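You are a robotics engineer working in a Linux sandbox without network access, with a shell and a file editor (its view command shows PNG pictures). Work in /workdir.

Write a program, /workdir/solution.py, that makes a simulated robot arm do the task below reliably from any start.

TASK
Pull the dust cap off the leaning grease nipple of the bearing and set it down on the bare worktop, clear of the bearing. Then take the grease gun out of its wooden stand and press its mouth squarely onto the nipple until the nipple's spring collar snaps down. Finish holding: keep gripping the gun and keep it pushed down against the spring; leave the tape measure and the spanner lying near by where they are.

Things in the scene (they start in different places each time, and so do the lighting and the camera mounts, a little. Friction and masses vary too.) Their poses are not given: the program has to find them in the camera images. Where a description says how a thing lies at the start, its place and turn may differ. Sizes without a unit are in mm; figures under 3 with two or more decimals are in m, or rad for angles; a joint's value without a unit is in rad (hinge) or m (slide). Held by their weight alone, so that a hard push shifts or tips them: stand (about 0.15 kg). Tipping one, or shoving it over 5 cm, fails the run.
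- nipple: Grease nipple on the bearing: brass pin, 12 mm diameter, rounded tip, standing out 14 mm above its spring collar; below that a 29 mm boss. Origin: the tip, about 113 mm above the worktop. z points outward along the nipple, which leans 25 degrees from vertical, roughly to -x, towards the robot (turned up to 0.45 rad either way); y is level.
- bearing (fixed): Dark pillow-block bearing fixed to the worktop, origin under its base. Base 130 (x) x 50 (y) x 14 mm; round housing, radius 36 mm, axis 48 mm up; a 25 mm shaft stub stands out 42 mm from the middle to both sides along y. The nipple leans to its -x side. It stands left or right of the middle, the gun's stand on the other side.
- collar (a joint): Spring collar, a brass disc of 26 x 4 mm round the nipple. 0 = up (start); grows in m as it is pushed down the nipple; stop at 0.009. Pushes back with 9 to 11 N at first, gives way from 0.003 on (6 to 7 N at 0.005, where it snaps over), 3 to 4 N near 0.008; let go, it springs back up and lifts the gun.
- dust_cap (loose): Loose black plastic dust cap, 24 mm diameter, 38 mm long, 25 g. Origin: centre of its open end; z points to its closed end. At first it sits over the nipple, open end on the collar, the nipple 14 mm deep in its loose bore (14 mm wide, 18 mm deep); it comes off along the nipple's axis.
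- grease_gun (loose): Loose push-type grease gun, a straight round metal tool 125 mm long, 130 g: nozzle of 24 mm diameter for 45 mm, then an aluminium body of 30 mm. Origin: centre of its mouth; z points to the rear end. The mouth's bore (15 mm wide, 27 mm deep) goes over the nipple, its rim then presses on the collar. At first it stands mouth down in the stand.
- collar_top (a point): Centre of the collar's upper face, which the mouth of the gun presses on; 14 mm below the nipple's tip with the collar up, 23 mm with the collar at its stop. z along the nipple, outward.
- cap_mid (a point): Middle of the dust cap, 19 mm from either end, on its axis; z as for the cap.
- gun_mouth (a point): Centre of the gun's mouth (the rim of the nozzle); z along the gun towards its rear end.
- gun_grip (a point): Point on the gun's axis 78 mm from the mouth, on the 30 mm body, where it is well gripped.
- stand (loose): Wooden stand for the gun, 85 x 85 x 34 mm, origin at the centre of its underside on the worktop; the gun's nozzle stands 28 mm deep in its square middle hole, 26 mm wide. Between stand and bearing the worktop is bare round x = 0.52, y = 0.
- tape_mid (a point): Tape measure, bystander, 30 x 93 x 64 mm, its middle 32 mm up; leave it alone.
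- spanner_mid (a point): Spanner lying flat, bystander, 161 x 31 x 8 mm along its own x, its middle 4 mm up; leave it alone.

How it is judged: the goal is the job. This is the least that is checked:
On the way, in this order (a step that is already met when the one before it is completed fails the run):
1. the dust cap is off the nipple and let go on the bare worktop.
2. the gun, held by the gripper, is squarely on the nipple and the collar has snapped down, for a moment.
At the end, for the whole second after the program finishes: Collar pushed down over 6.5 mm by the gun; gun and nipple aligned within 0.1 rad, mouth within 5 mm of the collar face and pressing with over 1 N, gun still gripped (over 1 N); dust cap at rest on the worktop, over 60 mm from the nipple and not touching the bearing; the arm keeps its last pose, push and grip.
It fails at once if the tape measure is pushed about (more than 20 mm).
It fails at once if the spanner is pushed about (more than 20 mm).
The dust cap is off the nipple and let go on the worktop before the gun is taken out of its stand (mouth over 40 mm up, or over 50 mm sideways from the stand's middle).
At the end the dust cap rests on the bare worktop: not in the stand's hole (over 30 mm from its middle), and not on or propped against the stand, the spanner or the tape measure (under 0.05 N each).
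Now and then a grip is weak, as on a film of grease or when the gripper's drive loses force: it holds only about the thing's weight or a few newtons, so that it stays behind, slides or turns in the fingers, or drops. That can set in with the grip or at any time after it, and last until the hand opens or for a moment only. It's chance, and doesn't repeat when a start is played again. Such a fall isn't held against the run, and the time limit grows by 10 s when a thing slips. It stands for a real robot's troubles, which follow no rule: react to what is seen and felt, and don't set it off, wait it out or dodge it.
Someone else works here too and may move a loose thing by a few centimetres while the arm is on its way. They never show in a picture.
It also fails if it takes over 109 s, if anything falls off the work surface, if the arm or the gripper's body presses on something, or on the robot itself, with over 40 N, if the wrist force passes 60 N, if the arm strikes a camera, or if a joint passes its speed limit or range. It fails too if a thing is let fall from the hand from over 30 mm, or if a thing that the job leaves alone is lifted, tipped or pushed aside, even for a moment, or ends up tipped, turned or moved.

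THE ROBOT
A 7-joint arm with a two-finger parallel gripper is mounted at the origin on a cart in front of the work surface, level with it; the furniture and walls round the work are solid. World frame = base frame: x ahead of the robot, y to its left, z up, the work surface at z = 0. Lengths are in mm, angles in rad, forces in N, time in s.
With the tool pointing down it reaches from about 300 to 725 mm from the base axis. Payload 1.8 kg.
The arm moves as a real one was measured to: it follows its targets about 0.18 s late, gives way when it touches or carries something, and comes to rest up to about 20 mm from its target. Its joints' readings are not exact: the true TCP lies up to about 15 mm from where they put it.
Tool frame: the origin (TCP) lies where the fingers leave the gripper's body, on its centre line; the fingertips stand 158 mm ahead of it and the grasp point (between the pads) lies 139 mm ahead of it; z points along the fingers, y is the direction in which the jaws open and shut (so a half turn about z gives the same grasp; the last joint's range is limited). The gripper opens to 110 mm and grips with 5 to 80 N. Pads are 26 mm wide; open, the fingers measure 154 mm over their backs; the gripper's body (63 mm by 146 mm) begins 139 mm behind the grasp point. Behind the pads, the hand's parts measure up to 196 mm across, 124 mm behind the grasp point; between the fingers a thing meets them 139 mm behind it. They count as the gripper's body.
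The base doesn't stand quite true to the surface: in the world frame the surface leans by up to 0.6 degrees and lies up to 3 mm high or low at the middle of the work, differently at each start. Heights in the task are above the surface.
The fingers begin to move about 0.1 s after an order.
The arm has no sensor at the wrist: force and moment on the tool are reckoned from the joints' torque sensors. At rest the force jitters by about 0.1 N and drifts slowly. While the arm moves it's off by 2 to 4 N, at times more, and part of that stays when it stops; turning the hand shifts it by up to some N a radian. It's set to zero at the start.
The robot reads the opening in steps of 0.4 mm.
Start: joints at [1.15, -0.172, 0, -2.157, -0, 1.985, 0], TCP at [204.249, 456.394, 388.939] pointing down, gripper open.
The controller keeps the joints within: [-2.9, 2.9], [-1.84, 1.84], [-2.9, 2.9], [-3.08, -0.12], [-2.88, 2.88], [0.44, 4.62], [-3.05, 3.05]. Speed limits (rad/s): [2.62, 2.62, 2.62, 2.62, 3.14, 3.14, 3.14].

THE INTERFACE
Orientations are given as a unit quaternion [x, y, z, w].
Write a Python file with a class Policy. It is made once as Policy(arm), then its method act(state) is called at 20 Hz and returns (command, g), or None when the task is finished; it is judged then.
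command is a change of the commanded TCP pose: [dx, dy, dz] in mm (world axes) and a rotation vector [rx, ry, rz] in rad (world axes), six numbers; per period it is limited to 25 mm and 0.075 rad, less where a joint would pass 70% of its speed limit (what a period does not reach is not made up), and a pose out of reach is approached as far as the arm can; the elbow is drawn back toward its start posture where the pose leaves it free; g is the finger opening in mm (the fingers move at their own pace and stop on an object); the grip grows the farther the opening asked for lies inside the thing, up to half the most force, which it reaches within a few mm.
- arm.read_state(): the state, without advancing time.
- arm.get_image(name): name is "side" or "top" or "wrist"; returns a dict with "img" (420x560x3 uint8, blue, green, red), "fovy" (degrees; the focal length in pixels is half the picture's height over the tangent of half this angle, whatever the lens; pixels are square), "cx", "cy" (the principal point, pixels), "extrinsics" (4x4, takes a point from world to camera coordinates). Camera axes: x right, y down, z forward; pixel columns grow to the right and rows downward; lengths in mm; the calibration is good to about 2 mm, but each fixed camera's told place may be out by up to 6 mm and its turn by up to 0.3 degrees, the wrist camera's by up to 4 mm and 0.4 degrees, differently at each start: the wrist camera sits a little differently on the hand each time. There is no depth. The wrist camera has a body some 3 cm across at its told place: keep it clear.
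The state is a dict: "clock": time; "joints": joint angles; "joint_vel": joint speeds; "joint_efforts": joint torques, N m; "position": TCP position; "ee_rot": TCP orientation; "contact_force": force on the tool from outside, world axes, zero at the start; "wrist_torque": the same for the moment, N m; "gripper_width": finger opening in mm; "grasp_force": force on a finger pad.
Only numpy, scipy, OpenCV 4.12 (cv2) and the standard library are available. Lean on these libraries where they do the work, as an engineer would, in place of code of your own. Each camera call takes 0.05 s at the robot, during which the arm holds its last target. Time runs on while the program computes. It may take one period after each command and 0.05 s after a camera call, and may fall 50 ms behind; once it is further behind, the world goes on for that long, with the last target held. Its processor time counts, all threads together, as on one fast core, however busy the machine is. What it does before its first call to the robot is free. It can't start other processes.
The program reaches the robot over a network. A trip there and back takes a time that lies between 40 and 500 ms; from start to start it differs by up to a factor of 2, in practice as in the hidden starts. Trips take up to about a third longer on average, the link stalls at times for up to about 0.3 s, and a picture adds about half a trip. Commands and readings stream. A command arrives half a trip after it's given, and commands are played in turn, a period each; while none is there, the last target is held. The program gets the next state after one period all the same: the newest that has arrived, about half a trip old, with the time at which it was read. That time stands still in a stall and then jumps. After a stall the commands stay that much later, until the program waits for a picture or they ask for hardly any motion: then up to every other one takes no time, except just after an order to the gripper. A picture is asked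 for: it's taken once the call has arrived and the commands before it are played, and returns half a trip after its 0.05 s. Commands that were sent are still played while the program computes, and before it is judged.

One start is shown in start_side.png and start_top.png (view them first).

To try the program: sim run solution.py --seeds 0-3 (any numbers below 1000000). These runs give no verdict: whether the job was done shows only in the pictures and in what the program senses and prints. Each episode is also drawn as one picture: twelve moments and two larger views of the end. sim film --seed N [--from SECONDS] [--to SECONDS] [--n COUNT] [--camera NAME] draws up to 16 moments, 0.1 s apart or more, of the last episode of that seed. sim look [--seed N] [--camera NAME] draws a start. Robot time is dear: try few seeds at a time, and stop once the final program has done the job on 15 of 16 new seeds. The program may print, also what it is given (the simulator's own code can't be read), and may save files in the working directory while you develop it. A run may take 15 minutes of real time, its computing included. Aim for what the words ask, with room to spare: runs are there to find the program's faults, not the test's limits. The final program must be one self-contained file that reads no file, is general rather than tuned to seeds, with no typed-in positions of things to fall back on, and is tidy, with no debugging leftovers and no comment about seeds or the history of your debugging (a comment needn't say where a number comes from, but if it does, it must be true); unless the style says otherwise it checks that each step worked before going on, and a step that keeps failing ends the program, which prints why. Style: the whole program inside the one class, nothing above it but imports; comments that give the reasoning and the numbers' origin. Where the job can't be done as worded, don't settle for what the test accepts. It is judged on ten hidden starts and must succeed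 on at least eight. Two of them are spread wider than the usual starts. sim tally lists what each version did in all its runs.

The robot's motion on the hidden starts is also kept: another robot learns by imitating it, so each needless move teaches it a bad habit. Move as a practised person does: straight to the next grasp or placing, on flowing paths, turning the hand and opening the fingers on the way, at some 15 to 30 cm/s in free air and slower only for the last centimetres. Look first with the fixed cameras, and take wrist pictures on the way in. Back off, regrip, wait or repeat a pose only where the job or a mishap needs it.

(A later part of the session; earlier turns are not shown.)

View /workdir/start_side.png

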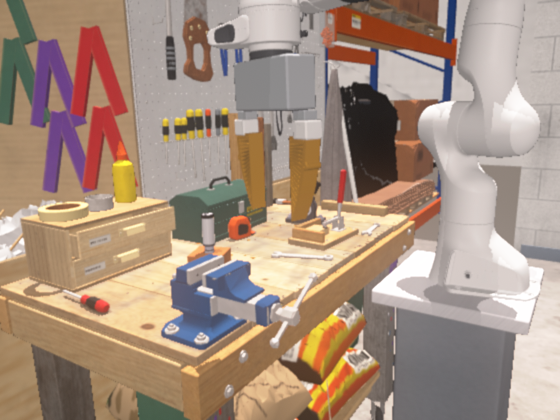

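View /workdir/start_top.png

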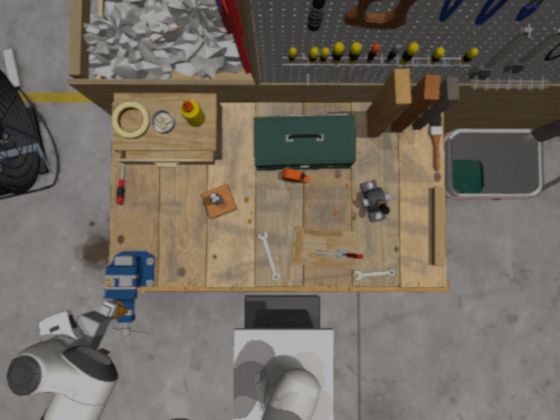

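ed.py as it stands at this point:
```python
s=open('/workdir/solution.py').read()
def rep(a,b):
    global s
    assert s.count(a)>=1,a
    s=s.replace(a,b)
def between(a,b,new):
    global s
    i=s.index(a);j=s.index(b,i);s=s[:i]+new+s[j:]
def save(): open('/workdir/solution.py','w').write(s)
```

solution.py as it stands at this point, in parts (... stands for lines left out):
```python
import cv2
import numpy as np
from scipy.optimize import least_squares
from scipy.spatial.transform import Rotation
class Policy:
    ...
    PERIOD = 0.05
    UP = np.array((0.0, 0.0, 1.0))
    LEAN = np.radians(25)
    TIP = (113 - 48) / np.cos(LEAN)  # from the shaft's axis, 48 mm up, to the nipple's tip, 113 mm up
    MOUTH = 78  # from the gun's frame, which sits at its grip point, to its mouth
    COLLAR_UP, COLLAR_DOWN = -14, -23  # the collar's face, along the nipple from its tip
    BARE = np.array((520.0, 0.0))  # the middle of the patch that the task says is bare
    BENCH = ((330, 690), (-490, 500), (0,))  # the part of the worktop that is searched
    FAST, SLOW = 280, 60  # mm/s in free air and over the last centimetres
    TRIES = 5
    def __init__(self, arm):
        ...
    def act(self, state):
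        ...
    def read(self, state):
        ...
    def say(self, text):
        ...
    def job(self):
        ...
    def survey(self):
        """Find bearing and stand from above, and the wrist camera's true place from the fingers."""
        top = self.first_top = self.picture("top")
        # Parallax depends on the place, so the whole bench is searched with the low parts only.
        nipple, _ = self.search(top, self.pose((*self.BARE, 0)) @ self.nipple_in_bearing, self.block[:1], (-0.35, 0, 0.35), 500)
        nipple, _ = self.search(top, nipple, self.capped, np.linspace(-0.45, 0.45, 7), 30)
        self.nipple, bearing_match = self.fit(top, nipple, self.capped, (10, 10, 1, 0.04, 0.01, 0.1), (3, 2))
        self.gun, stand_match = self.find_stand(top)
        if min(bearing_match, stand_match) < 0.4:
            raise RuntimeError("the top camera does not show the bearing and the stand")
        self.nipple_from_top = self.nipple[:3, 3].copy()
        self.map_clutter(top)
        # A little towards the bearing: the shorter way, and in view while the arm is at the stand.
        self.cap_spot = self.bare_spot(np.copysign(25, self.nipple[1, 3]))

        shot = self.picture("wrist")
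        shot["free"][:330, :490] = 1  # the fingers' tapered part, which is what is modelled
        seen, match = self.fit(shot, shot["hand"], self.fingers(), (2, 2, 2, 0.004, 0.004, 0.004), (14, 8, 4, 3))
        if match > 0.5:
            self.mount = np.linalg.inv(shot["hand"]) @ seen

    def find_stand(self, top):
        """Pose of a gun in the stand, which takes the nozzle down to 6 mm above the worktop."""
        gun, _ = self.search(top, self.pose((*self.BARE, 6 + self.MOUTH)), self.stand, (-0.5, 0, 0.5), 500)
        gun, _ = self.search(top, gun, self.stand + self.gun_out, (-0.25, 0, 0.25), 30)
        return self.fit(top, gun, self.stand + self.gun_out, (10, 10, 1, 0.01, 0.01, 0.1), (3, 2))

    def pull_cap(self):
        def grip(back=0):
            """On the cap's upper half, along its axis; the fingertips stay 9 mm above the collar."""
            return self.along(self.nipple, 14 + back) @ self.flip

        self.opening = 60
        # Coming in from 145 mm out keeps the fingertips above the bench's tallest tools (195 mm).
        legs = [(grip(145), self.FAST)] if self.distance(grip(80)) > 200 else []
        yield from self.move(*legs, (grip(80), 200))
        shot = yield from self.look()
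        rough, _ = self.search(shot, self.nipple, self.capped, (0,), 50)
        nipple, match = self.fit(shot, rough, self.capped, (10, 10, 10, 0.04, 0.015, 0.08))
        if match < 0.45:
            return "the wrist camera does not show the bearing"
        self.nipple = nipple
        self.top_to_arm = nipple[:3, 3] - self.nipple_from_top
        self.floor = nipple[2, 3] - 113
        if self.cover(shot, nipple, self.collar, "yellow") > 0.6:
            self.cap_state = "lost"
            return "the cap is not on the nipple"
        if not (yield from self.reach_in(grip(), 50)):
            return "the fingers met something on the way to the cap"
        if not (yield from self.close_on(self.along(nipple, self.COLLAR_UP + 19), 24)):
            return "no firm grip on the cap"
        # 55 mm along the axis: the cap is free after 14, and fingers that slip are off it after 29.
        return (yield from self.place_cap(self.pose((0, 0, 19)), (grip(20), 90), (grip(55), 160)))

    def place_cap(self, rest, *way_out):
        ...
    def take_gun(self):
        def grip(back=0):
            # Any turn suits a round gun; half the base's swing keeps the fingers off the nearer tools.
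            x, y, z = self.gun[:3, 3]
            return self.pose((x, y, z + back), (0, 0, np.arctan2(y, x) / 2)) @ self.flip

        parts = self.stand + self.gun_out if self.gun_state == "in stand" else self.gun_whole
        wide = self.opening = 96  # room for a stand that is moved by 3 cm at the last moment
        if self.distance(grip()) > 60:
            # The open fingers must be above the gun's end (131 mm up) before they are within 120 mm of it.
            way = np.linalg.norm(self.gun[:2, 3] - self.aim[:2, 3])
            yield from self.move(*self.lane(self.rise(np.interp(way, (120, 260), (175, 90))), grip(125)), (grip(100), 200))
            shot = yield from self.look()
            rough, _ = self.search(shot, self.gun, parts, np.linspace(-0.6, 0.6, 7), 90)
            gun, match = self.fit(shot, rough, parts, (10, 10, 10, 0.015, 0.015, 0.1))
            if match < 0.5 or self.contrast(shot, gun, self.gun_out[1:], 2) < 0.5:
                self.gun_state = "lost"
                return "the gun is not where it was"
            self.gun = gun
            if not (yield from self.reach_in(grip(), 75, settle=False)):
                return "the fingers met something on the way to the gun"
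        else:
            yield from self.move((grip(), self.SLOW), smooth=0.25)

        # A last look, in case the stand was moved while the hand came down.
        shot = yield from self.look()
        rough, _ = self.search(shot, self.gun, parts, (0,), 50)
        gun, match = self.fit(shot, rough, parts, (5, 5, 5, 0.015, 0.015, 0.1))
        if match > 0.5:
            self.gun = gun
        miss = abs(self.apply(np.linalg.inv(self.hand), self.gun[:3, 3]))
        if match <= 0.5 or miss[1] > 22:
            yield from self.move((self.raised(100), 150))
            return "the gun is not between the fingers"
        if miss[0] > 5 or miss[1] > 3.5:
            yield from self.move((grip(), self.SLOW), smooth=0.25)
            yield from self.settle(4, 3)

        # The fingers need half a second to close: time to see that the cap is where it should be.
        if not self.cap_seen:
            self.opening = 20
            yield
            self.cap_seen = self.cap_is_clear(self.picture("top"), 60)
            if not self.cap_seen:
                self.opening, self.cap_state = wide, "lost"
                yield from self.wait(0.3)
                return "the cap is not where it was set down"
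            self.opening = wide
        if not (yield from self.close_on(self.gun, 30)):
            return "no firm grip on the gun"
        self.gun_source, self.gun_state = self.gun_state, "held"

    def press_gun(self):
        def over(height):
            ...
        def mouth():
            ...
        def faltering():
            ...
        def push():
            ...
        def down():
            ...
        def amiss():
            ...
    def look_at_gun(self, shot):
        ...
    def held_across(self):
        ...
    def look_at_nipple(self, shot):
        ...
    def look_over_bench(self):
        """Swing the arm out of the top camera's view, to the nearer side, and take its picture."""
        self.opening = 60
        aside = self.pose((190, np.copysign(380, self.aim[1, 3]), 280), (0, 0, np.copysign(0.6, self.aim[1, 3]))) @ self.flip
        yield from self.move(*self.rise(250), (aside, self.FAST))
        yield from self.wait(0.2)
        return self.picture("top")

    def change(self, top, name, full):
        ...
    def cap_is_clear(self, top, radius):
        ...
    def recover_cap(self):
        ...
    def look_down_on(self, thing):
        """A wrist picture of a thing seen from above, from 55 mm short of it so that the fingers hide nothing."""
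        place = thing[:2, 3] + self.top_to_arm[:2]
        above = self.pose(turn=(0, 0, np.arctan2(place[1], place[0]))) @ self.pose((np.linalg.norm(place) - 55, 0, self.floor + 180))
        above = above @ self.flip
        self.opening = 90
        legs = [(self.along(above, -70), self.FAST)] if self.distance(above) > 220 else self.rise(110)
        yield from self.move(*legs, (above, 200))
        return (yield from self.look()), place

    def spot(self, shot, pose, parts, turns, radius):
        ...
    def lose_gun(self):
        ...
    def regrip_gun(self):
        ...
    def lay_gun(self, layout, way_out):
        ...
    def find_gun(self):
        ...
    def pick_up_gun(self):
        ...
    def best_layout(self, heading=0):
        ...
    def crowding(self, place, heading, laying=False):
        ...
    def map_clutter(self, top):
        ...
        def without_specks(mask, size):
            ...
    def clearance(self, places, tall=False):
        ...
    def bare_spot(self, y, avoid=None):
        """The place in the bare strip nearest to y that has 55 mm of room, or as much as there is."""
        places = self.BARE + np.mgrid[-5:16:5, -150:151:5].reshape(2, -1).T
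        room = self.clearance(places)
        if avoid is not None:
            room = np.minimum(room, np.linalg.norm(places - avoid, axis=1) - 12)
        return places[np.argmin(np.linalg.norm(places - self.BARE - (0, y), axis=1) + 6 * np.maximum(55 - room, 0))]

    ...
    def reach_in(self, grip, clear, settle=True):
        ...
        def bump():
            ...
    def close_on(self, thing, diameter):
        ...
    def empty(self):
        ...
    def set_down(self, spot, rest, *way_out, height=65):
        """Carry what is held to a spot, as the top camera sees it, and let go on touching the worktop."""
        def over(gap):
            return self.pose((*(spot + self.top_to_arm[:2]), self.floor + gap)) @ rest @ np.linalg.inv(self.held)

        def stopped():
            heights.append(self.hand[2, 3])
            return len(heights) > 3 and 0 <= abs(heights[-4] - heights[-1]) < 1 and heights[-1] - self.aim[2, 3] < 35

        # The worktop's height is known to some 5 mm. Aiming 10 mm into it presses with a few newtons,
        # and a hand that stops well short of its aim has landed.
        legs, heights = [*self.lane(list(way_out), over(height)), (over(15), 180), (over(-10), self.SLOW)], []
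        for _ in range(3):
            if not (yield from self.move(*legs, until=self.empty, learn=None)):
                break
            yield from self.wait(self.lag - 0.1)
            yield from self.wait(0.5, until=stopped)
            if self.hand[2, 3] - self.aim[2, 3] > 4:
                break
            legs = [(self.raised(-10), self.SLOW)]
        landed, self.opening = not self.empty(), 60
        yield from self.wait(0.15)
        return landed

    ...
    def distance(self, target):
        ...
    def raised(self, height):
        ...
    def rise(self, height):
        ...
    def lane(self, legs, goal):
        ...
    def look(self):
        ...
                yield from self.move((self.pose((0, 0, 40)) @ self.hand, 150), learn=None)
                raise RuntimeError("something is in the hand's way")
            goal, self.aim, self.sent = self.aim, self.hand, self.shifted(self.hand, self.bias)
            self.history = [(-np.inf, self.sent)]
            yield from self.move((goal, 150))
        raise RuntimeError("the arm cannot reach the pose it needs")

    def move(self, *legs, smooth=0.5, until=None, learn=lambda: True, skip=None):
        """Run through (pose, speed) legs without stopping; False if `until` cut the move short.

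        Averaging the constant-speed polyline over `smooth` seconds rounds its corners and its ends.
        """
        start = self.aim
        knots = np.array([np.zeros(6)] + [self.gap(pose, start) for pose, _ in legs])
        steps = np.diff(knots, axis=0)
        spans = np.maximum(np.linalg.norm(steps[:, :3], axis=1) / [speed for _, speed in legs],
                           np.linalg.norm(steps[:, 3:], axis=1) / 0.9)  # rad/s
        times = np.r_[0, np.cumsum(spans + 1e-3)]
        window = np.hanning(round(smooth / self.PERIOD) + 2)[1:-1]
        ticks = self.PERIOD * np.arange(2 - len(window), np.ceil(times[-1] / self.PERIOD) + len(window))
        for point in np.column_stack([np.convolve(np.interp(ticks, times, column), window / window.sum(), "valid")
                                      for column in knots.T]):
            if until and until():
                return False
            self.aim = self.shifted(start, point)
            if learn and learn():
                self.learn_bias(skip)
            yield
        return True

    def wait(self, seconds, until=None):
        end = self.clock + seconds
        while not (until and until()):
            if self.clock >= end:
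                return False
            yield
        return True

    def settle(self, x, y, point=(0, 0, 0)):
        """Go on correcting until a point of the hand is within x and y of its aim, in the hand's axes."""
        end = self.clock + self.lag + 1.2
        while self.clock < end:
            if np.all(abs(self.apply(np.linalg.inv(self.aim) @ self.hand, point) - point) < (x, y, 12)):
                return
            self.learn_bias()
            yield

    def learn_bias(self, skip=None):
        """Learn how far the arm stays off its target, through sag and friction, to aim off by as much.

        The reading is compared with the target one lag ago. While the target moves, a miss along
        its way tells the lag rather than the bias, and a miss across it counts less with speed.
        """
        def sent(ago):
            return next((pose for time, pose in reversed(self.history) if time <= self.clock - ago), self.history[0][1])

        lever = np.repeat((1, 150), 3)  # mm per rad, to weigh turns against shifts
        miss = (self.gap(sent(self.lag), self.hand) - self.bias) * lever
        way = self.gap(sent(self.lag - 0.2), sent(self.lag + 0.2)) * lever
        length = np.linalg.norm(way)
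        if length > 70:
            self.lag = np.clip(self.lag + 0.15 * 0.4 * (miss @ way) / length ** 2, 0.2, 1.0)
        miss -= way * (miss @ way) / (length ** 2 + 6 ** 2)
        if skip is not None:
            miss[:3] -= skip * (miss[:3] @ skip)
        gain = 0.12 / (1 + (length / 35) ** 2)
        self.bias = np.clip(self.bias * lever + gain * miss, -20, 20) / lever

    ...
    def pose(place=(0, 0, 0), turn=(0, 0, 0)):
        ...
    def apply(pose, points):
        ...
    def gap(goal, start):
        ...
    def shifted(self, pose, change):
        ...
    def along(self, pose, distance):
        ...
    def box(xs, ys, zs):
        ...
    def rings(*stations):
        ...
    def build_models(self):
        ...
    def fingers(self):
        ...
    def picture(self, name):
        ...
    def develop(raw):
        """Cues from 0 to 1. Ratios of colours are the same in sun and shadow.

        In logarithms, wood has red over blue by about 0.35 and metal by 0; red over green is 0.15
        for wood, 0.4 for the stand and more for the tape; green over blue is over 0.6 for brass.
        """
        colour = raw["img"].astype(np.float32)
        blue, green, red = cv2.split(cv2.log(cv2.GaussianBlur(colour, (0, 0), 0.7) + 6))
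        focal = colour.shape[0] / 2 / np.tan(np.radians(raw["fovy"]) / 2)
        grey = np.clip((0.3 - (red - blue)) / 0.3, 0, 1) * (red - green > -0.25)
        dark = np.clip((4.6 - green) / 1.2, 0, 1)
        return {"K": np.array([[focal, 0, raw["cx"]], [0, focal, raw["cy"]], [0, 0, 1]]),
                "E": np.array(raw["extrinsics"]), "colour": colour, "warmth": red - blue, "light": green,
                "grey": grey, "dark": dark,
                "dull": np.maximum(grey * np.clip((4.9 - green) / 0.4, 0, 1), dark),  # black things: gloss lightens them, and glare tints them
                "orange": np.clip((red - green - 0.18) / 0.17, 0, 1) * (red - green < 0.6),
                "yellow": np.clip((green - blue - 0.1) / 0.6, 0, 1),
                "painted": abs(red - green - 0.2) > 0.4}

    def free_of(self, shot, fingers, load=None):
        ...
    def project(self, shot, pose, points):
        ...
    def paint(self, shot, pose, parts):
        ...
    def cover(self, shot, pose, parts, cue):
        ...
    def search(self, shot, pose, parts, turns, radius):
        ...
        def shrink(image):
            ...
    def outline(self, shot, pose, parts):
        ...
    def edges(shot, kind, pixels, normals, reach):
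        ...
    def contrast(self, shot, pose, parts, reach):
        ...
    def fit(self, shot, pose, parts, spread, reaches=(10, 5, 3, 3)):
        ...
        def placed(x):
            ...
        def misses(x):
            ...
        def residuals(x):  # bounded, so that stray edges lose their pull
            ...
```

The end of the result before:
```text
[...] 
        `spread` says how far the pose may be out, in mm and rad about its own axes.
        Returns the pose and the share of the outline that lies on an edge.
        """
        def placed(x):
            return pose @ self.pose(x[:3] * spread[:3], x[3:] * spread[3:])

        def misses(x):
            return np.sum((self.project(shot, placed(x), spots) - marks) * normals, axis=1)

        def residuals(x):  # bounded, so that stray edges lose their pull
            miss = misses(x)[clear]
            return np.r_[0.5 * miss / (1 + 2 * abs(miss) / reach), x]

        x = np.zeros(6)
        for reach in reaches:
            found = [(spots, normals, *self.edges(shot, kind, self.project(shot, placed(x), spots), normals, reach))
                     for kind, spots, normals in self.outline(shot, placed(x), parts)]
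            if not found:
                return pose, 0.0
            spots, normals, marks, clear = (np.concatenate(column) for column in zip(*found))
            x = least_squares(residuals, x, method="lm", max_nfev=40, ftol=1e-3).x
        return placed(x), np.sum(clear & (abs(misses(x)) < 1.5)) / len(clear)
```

```bash
cd /workdir; mkdir -p tops; for s in $(seq 100 179); do f=$(sim look --seed $s --camera top | awk '{print $2}'); mv $f tops/$s.png; done
cat > t10.py <<'E'
import pickle,glob,numpy as np,cv2,sys
from solution import Policy
np.set_printoptions(precision=2,suppress=True,linewidth=200)
o=pickle.load(open('d/p_1799217226221.pkl','rb'))
class Arm:
    def get_image(s,n): return dict(o['top'],img=s.im)
    def read_state(s): return o['st']
a=Arm();P=Policy(a);rows=[];crops=[]
ims=[cv2.imread(f) for f in sorted(glob.glob('tops/*'))]+[pickle.load(open(glob.glob('d/r_*280399.pkl')[0],'rb'))['ims'][0][1]['img']]
for im in ims:
    a.im=im;t=P.picture('top');r=[]
    for mode in (0,1):
        tt=dict(t)
        if mode:
            wood=cv2.medianBlur(cv2.resize(im,None,fx=.25,fy=.25,interpolation=cv2.INTER_AREA),21);wood=np.log(cv2.resize(wood,(560,420)).astype(np.float32)+6)
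            g=np.clip((wood[...,2]-wood[...,0]-t['warmth'])/.2,0,1);d=np.clip((wood[...,1]-t['light'])/.4,0,1)
            tt['grey']=g*(.6+.4*d)*t['bench']*~t['painted']
        f=lambda q:P.search(q,P.pose((520,0,0))@P.nipple_in_bearing,P.block[:1],(-.35,0,.35),500)
        B,s=f(tt);t2=dict(tt,grey=tt['grey']*(1-cv2.dilate(P.paint(t,B,P.capped),np.ones((15,15)))));r+=[s,f(t2)[1]]
    B,_=P.search(t,B,P.capped,np.linspace(-.45,.45,7),30);B,m=P.fit(t,B,P.capped,(10,10,1,.04,.01,.1),(3,2));G,m2=P.find_stand(t)
    rows.append(r+[m,m2,*B[:2,3],*G[:2,3]])
    c=P.project(t,B,[(0,0,-60)])[0].astype(int);x=im.copy()
    for _,sp,_ in P.outline(t,B,P.block):
        for p in P.project(t,B,sp).round().astype(int): x[p[1],p[0]]=(0,255,0)
    crops.append(cv2.resize(x[c[1]-35:c[1]+35,c[0]-35:c[0]+35],None,fx=2,fy=2))
A=np.array(rows);print(A.min(0),A.max(0),sep='\n');print(A[np.argsort(A[:,0]-A[:,1])[:6]])
cv2.imwrite('m.png',np.vstack([np.hstack(crops[i:i+9]) for i in range(0,81,9)]))
print([(100+i,A[i,6:].round().tolist()) for i in range(80) if A[i,6]<395 or A[i,6]>560 or abs(A[i,7]+50)<195 or abs(A[i,9]+50)<170 or A[i,8]>590 or np.hypot(*A[i,8:])>690 or np.hypot(*A[i,6:8])>660])
E
python3 t10.py
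```

View /workdir/m.png

```text
[   0.28    0.14    0.35    0.15    0.74    0.72  354.18 -397.95  398.66 -402.6 ]
[  0.67   0.36   0.65   0.34   1.     0.98 561.34 351.99 587.49 298.15]
[[   0.34    0.32    0.58    0.27    0.94    0.76  454.27  168.5   440.89 -355.79]
 [   0.32    0.3     0.52    0.26    0.89    0.76  499.95  167.81  459.55 -351.62]
 [   0.34    0.32    0.39    0.34    0.74    0.92  483.68 -217.45  509.39  298.15]
 [   0.28    0.26    0.57    0.2     0.87    0.78  530.31  342.24  549.27 -254.63]
 [   0.3     0.26    0.35    0.29    0.87    0.8   510.88 -307.11  572.77  218.01]
 [   0.42    0.34    0.54    0.27    0.95    0.98  526.28   99.86  528.46 -387.06]]
[(114, [379.0, -315.0, 432.0, 180.0]), (120, [448.0, 145.0, 454.0, -338.0]), (121, [377.0, 168.0, 399.0, -311.0]), (143, [490.0, 342.0, 536.0, -187.0]), (150, [354.0, 205.0, 422.0, -357.0]), (151, [526.0, 100.0, 528.0, -387.0]), (153, [545.0, 280.0, 520.0, -206.0]), (155, [557.0, 339.0, 557.0, -187.0]), (162, [449.0, 352.0, 511.0, -185.0]), (164, [507.0, 297.0, 510.0, -169.0]), (165, [382.0, 189.0, 422.0, -373.0]), (166, [474.0, -371.0, 503.0, 106.0]), (168, [561.0, 176.0, 526.0, -329.0]), (173, [484.0, -217.0, 509.0, 298.0]), (174, [386.0, -336.0, 474.0, 221.0]), (175, [404.0, 142.0, 444.0, -343.0]), (178, [458.0, -386.0, 521.0, 107.0])]
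```

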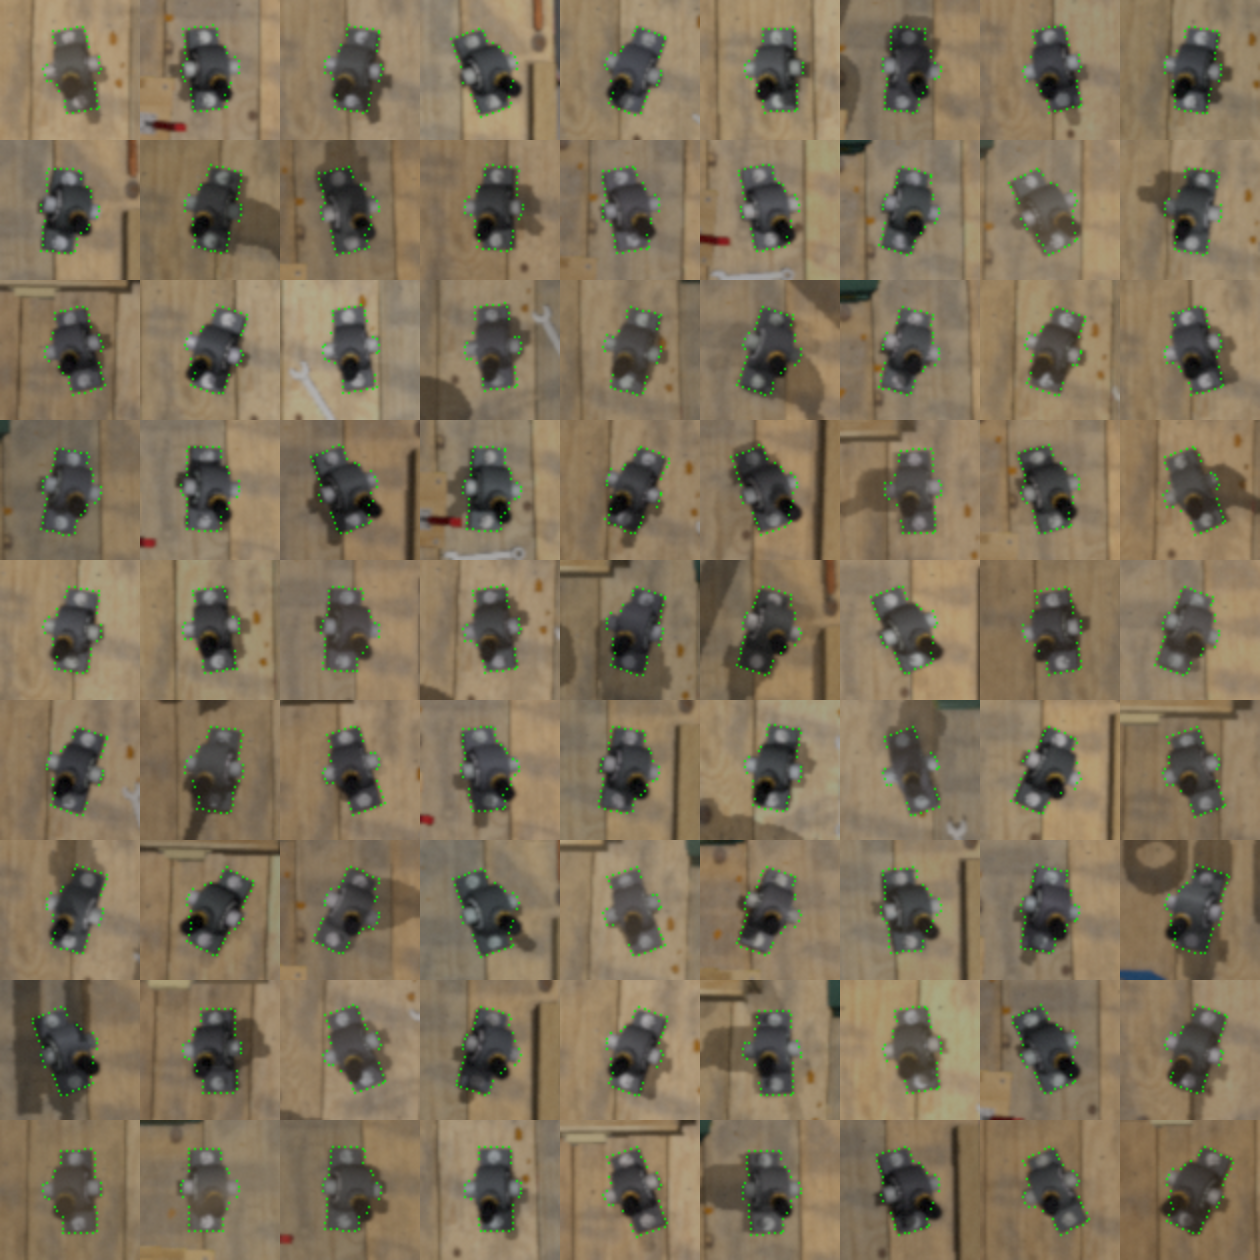

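```bash
cd /workdir; python3 -c "
import cv2,numpy as np
cv2.imwrite('m.png',np.vstack([np.hstack([cv2.resize(cv2.imread(f'tops/{s}.png')[120:300,100:460],None,fx=2.4,fy=2.4,interpolation=cv2.INTER_CUBIC) for s in r]) for r in ((151,173),(130,114))]))"
```

View /workdir/m.png

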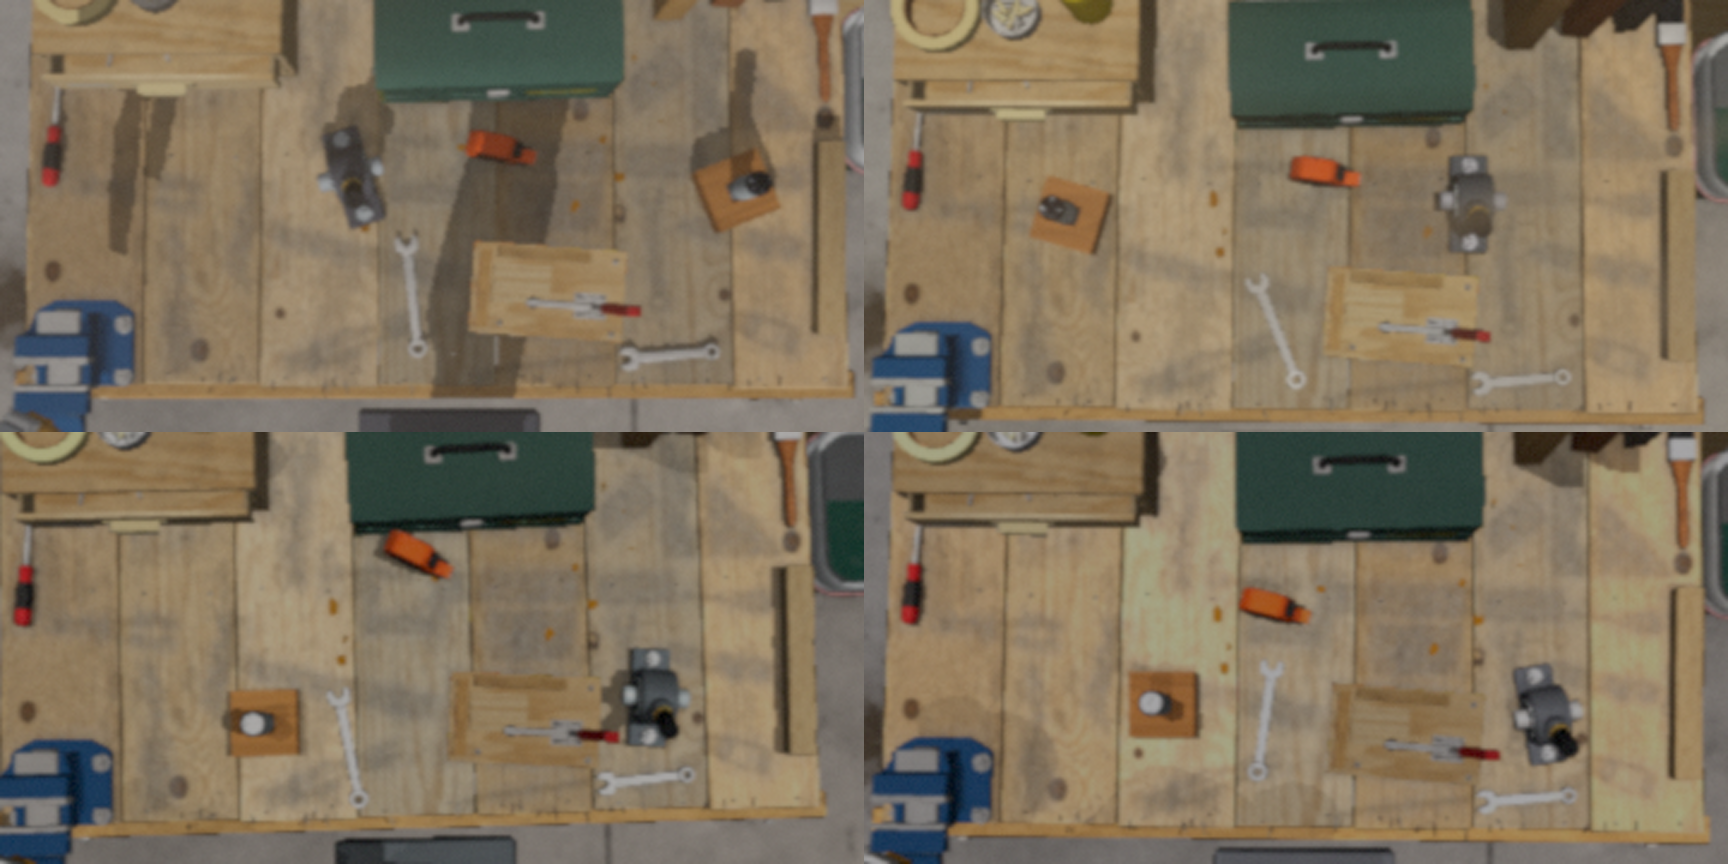

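```bash
cd /workdir; python3 - <<'E'
from ed import *
between("        # Parallax depends on the place","        if min(bearing_match",'''        self.gun, stand_match = self.find_stand(top)
        self.nipple, bearing_match = self.find_bearing(top, side=-np.sign(self.gun[1, 3]))
''')
rep('''    def find_stand(self, top):
        """Pose of a gun in the stand, which takes the nozzle down to 6 mm above the worktop."""
''','''    def find_bearing(self, top, side):
        """Pose of the nipple. Haze on the lens tints the bearing, so it is compared with the wood round it."""
        small = cv2.resize(np.uint8(top["colour"]), None, fx=0.25, fy=0.25, interpolation=cv2.INTER_AREA)
        blue, green, red = cv2.split(np.log(cv2.resize(cv2.medianBlur(small, 21), top["light"].shape[::-1]) + np.float32(6)))
        greyer, darker = np.clip((red - blue - top["warmth"]) / 0.2, 0, 1), np.clip((green - top["light"]) / 0.4, 0, 1)
        half = self.paint(top, np.eye(4), [(None, self.box(self.BENCH[0], (50 * side, 500 * side), (0,)))])
        likely = dict(top, grey=greyer * (0.5 + 0.5 * darker) * (half & top["bench"] & ~top["painted"]))
        nipple = self.pose((*self.BARE, 0)) @ self.nipple_in_bearing
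        nipple, _ = self.search(likely, nipple, self.block[:1], (-0.35, 0, 0.35), 500)
        nipple, _ = self.search(likely, nipple, self.capped, np.linspace(-0.45, 0.45, 7), 30)
        return self.fit(top, nipple, self.capped, (10, 10, 1, 0.04, 0.01, 0.1), (3, 2))

    def find_stand(self, top):
        """Pose of a gun in the stand, which takes the nozzle down to 6 mm above the worktop."""
        # Parallax depends on the place, so the whole bench is searched with the low part only.
''')
rep("        room = self.clearance(places)\n        if avoid","        # The hand is wide, and the bearing is tall: it gets twice the room.\n        room = np.minimum(self.clearance(places), np.linalg.norm(places - self.nipple_from_top[:2], axis=1) - 60)\n        if avoid")
rep("It gets twice","It gets twice") if False else None
rep("wide = self.opening = 96  #","wide = 96  #")
rep("grip(125)), (grip(100), 200))","grip(125)), (grip(100), 200), opening=wide)")
rep('''        else:
            yield from self.move((grip(), self.SLOW), smooth=0.25)
''','''        else:
            self.opening = 60
            yield from self.move((grip(), self.SLOW), smooth=0.25)
''')
rep("        wide = 96  # room for a stand that is moved by 3 cm at the last moment\n","")
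rep("(grip(100), 200), opening=wide)","(grip(100), 200),\n                                 opening=96)  # room for a stand that is moved by 3 cm at the last moment")
rep("        if not self.cap_seen:\n            self.opening = 20\n","        if not self.cap_seen:\n            wide, self.opening = self.opening, 20\n")
rep("match <= 0.5 or miss[1] > 22","match <= 0.5 or miss[1] > 22")
rep("landed, self.opening = not self.empty(), 60","landed, self.opening = not self.empty(), 46")
rep("skip=None):\n        \"\"\"Run through","skip=None, opening=None):\n        \"\"\"Run through")
rep('''rounds its corners and its ends.
''','''rounds its corners and its ends.
        The bias is learnt while `learn` holds, except along `skip`. The fingers take `opening` once
        they are above the things on the bench.
''')
rep('''            self.aim = self.shifted(start, point)
''','''            self.aim = self.shifted(start, point)
            if opening and self.aim[2, 3] > 140:
                self.opening = opening
''')
rep('''        self.opening = 90
        legs = [(self.along(above, -70), self.FAST)] if self.distance(above) > 220 else self.rise(110)
        yield from self.move(*legs, (above, 200))''','''        legs = [(self.along(above, -70), self.FAST)] if self.distance(above) > 220 else self.rise(110)
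        yield from self.move(*legs, (above, 200), opening=90)''')
rep('''    def settle(self, x, y, point=(0, 0, 0)):
        """Go on correcting until a point of the hand is within x and y of its aim, in the hand's axes."""''','''    def settle(self, x, y):
        """Go on correcting until the hand is within x and y of its aim, in its own axes."""''')
rep("abs(self.apply(np.linalg.inv(self.aim) @ self.hand, point) - point)","abs(self.apply(np.linalg.inv(self.aim), self.hand[:3, 3]))")
rep('''                "dull": np.maximum(grey * np.clip((4.9 - green) / 0.4, 0, 1), dark),  # black things: gloss lightens them, and glare tints them
''','''                # Black plastic: gloss may turn it grey, though never bright, and glare may tint it.
                "dull": np.maximum(grey * np.clip((4.9 - green) / 0.4, 0, 1), dark),
''')
rep("        if length > 70:\n","        if length > 70:  # fast enough; `way` spans 0.4 s\n")
save()
E
cat > t10.py <<'E'
import pickle,glob,numpy as np,cv2,sys
from solution import Policy
np.set_printoptions(precision=2,suppress=True,linewidth=200)
o=pickle.load(open('d/p_1799217226221.pkl','rb'))
class Arm:
    def get_image(s,n): return dict(o['top'],img=s.im)
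    def read_state(s): return o['st']
a=Arm();P=Policy(a);rows=[];S=P.search;rec=[]
def search(*x):
    r=S(*x);rec.append((x,r));return r
P.search=search
for f in sorted(glob.glob('tops/*')):
    a.im=cv2.imread(f);t=P.picture('top');P.first_top=t;G,m2=P.find_stand(t);rec.clear();B,m=P.find_bearing(t,-np.sign(G[1,3]))
    x,(_,s)=rec[0];t2=dict(t,grey=x[0]['grey']*(1-cv2.dilate(P.paint(t,B,P.capped),np.ones((15,15)))))
    P.nipple=B;P.nipple_from_top=B[:3,3];P.map_clutter(t);sp=P.bare_spot(np.copysign(25,B[1,3]))
    rows.append([int(f[5:8]),s,S(t2,*x[1:])[1],m,m2,*sp,P.clearance([sp])[0],np.linalg.norm(sp-B[:2,3]),np.linalg.norm(sp-G[:2,3])])
A=np.array(rows);print(A.min(0),A.max(0),sep='\n');print(A[np.argsort(A[:,1]-A[:,2])[:4]]);print(A[np.argsort(-abs(A[:,6]))[:6]]);print(A[np.argsort(A[:,7])[:4]])
E
python3 t10.py
```

```text
[100.     0.33   0.1    0.72   0.72 515.   -95.    40.96 115.03 107.67]
[179.     0.65   0.34   1.     0.98 530.   105.   100.06 446.27 453.5 ]
[[116.     0.33   0.23   0.87   0.8  520.   -25.    67.41 282.26 248.67]
 [100.     0.46   0.34   0.87   0.74 520.    25.    60.47 173.22 394.94]
 [169.     0.44   0.29   0.89   0.79 520.    25.    84.41 213.98 309.53]
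 [133.     0.5    0.31   0.94   0.93 520.    25.    65.45 167.47 386.57]]
[[118.     0.55   0.15   0.96   0.88 530.   105.    55.38 190.53 373.86]
 [103.     0.58   0.12   0.96   0.9  515.   -95.    54.76 302.95 247.53]
 [119.     0.62   0.14   1.     0.88 515.    95.    55.38 216.08 408.95]
 [123.     0.58   0.14   0.89   0.88 515.   -75.    58.57 252.2  215.9 ]
 [127.     0.51   0.13   1.     0.8  515.   -75.    54.77 247.39 288.97]
 [157.     0.56   0.14   0.98   0.76 520.   -75.    55.38 286.3  297.27]]
[[158.     0.5    0.3    0.89   0.74 515.    25.    40.96 145.31 354.93]
 [121.     0.57   0.19   0.95   0.76 515.    30.    52.28 195.32 360.62]
 [147.     0.62   0.15   0.96   0.76 515.    25.    53.57 201.13 285.78]
 [163.     0.52   0.14   0.96   0.8  515.   -40.    54.14 312.03 276.72]]
```

```bash
cd /workdir; cat solution.py harness.py > dev.py; sim run dev.py --seeds 130,114,151,150,166,155 | grep -v drawn
cat solution.py harness.py - > dev_mv.py <<'E'

_L = Policy
class Policy(_L):
    def survey(s):
        _L.survey(s); s.gun[:2, 3] += (30, -30)
    def reach_in(s, grip, clear, settle=True):
        if not settle and not hasattr(s, '_m'):
            s._m = 1; d = s.pose((22, 18, 0)); s.gun = d @ s.gun; grip = d @ grip
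        return (yield from _L.reach_in(s, grip, clear, settle))
E
sim run dev_mv.py --seeds 173
```

```text
seed 130: ran (23.17 s, 0.34 s of it while the program computed)
  peaks (forces smoothed over 0.04 s; joint_speed as a share of its limit): {'wrist_N': 21.25, 'joint_speed': 0.34}
  printed:
    /workdir/d/r_1799220143201.pkl
       entry [ 0.79  0.36 -1.31] lag 0.59
     21.7 s  collar down: mouth 22.0 mm down the nipple, 2.2 mm and 0.007 rad off its axis, push 17.7 N, grip 40 N, slip 0.5 mm
seed 114: ran (22.96 s, 0.14 s of it while the program computed)
  peaks (forces smoothed over 0.04 s; joint_speed as a share of its limit): {'wrist_N': 21.69, 'joint_speed': 0.36}
  printed:
    /workdir/d/r_1799220138829.pkl
       entry [ 0.68 -0.14 -1.72] lag 0.48
     21.5 s  collar down: mouth 20.4 mm down the nipple, 2.7 mm and 0.002 rad off its axis, push 15.6 N, grip 40 N, slip 0.7 mm
seed 151: ran (45.58 s, 0.2 s of it while the program computed)
  peaks (forces smoothed over 0.04 s; joint_speed as a share of its limit): {'wrist_N': 7.23, 'joint_speed': 0.3}
  printed:
    /workdir/d/r_1799220138774.pkl
     13.2 s  the cap is not where it was set down
     19.4 s  the wrist camera does not show the cap
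     25.5 s  the wrist camera does not show the cap
     31.7 s  the wrist camera does not show the cap
     37.9 s  the wrist camera does not show the cap
     44.1 s  the wrist camera does not show the cap
     44.1 s  giving up: recover_cap failed 5 times
seed 150: ran (22.78 s, 0.17 s of it while the program computed)
  peaks (forces smoothed over 0.04 s; joint_speed as a share of its limit): {'wrist_N': 17.69, 'joint_speed': 0.44}
  printed:
    /workdir/d/r_1799220140258.pkl
       entry [ 2.35 -1.47 -1.66] lag 0.52
     21.4 s  collar down: mouth 21.7 mm down the nipple, 0.8 mm and 0.011 rad off its axis, push 15.9 N, grip 40 N, slip 0.6 mm
seed 166: ran (23.27 s, 0.11 s of it while the program computed)
  peaks (forces smoothed over 0.04 s; joint_speed as a share of its limit): {'wrist_N': 21.6, 'joint_speed': 0.39}
  printed:
    /workdir/d/r_1799220188526.pkl
       entry [-0.39  0.93 -2.52] lag 0.53
     21.8 s  collar down: mouth 20.4 mm down the nipple, 2.0 mm and 0.009 rad off its axis, push 22.0 N, grip 40 N, slip 0.6 mm
seed 155: ran (23.01 s, 0.1 s of it while the program computed)
  peaks (forces smoothed over 0.04 s; joint_speed as a share of its limit): {'wrist_N': 17.58, 'joint_speed': 0.44}
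  printed:
    /workdir/d/r_1799220194440.pkl
     13.8 s  the grip went weak as the gun was lifted
       entry [ 1.59  1.99 -2.45] lag 0.43
     21.6 s  collar down: mouth 21.2 mm down the nipple, 2.1 mm and 0.005 rad off its axis, push 15.3 N, grip 40 N, slip 0.2 mm
6 run
seed 173: ran (24.02 s, 0.07 s of it while the program computed)
  peaks (forces smoothed over 0.04 s; joint_speed as a share of its limit): {'wrist_N': 21.16, 'joint_speed': 0.32}
  printed:
    /workdir/d/r_1799220260662.pkl
       entry [-1.01  1.56 -1.99] lag 0.54
     22.6 s  collar down: mouth 19.8 mm down the nipple, 2.1 mm and 0.014 rad off its axis, push 19.9 N, grip 40 N, slip 1.2 mm
seed 173 drawn, picture: /workdir/pics/film_35_173.png
1 run
```

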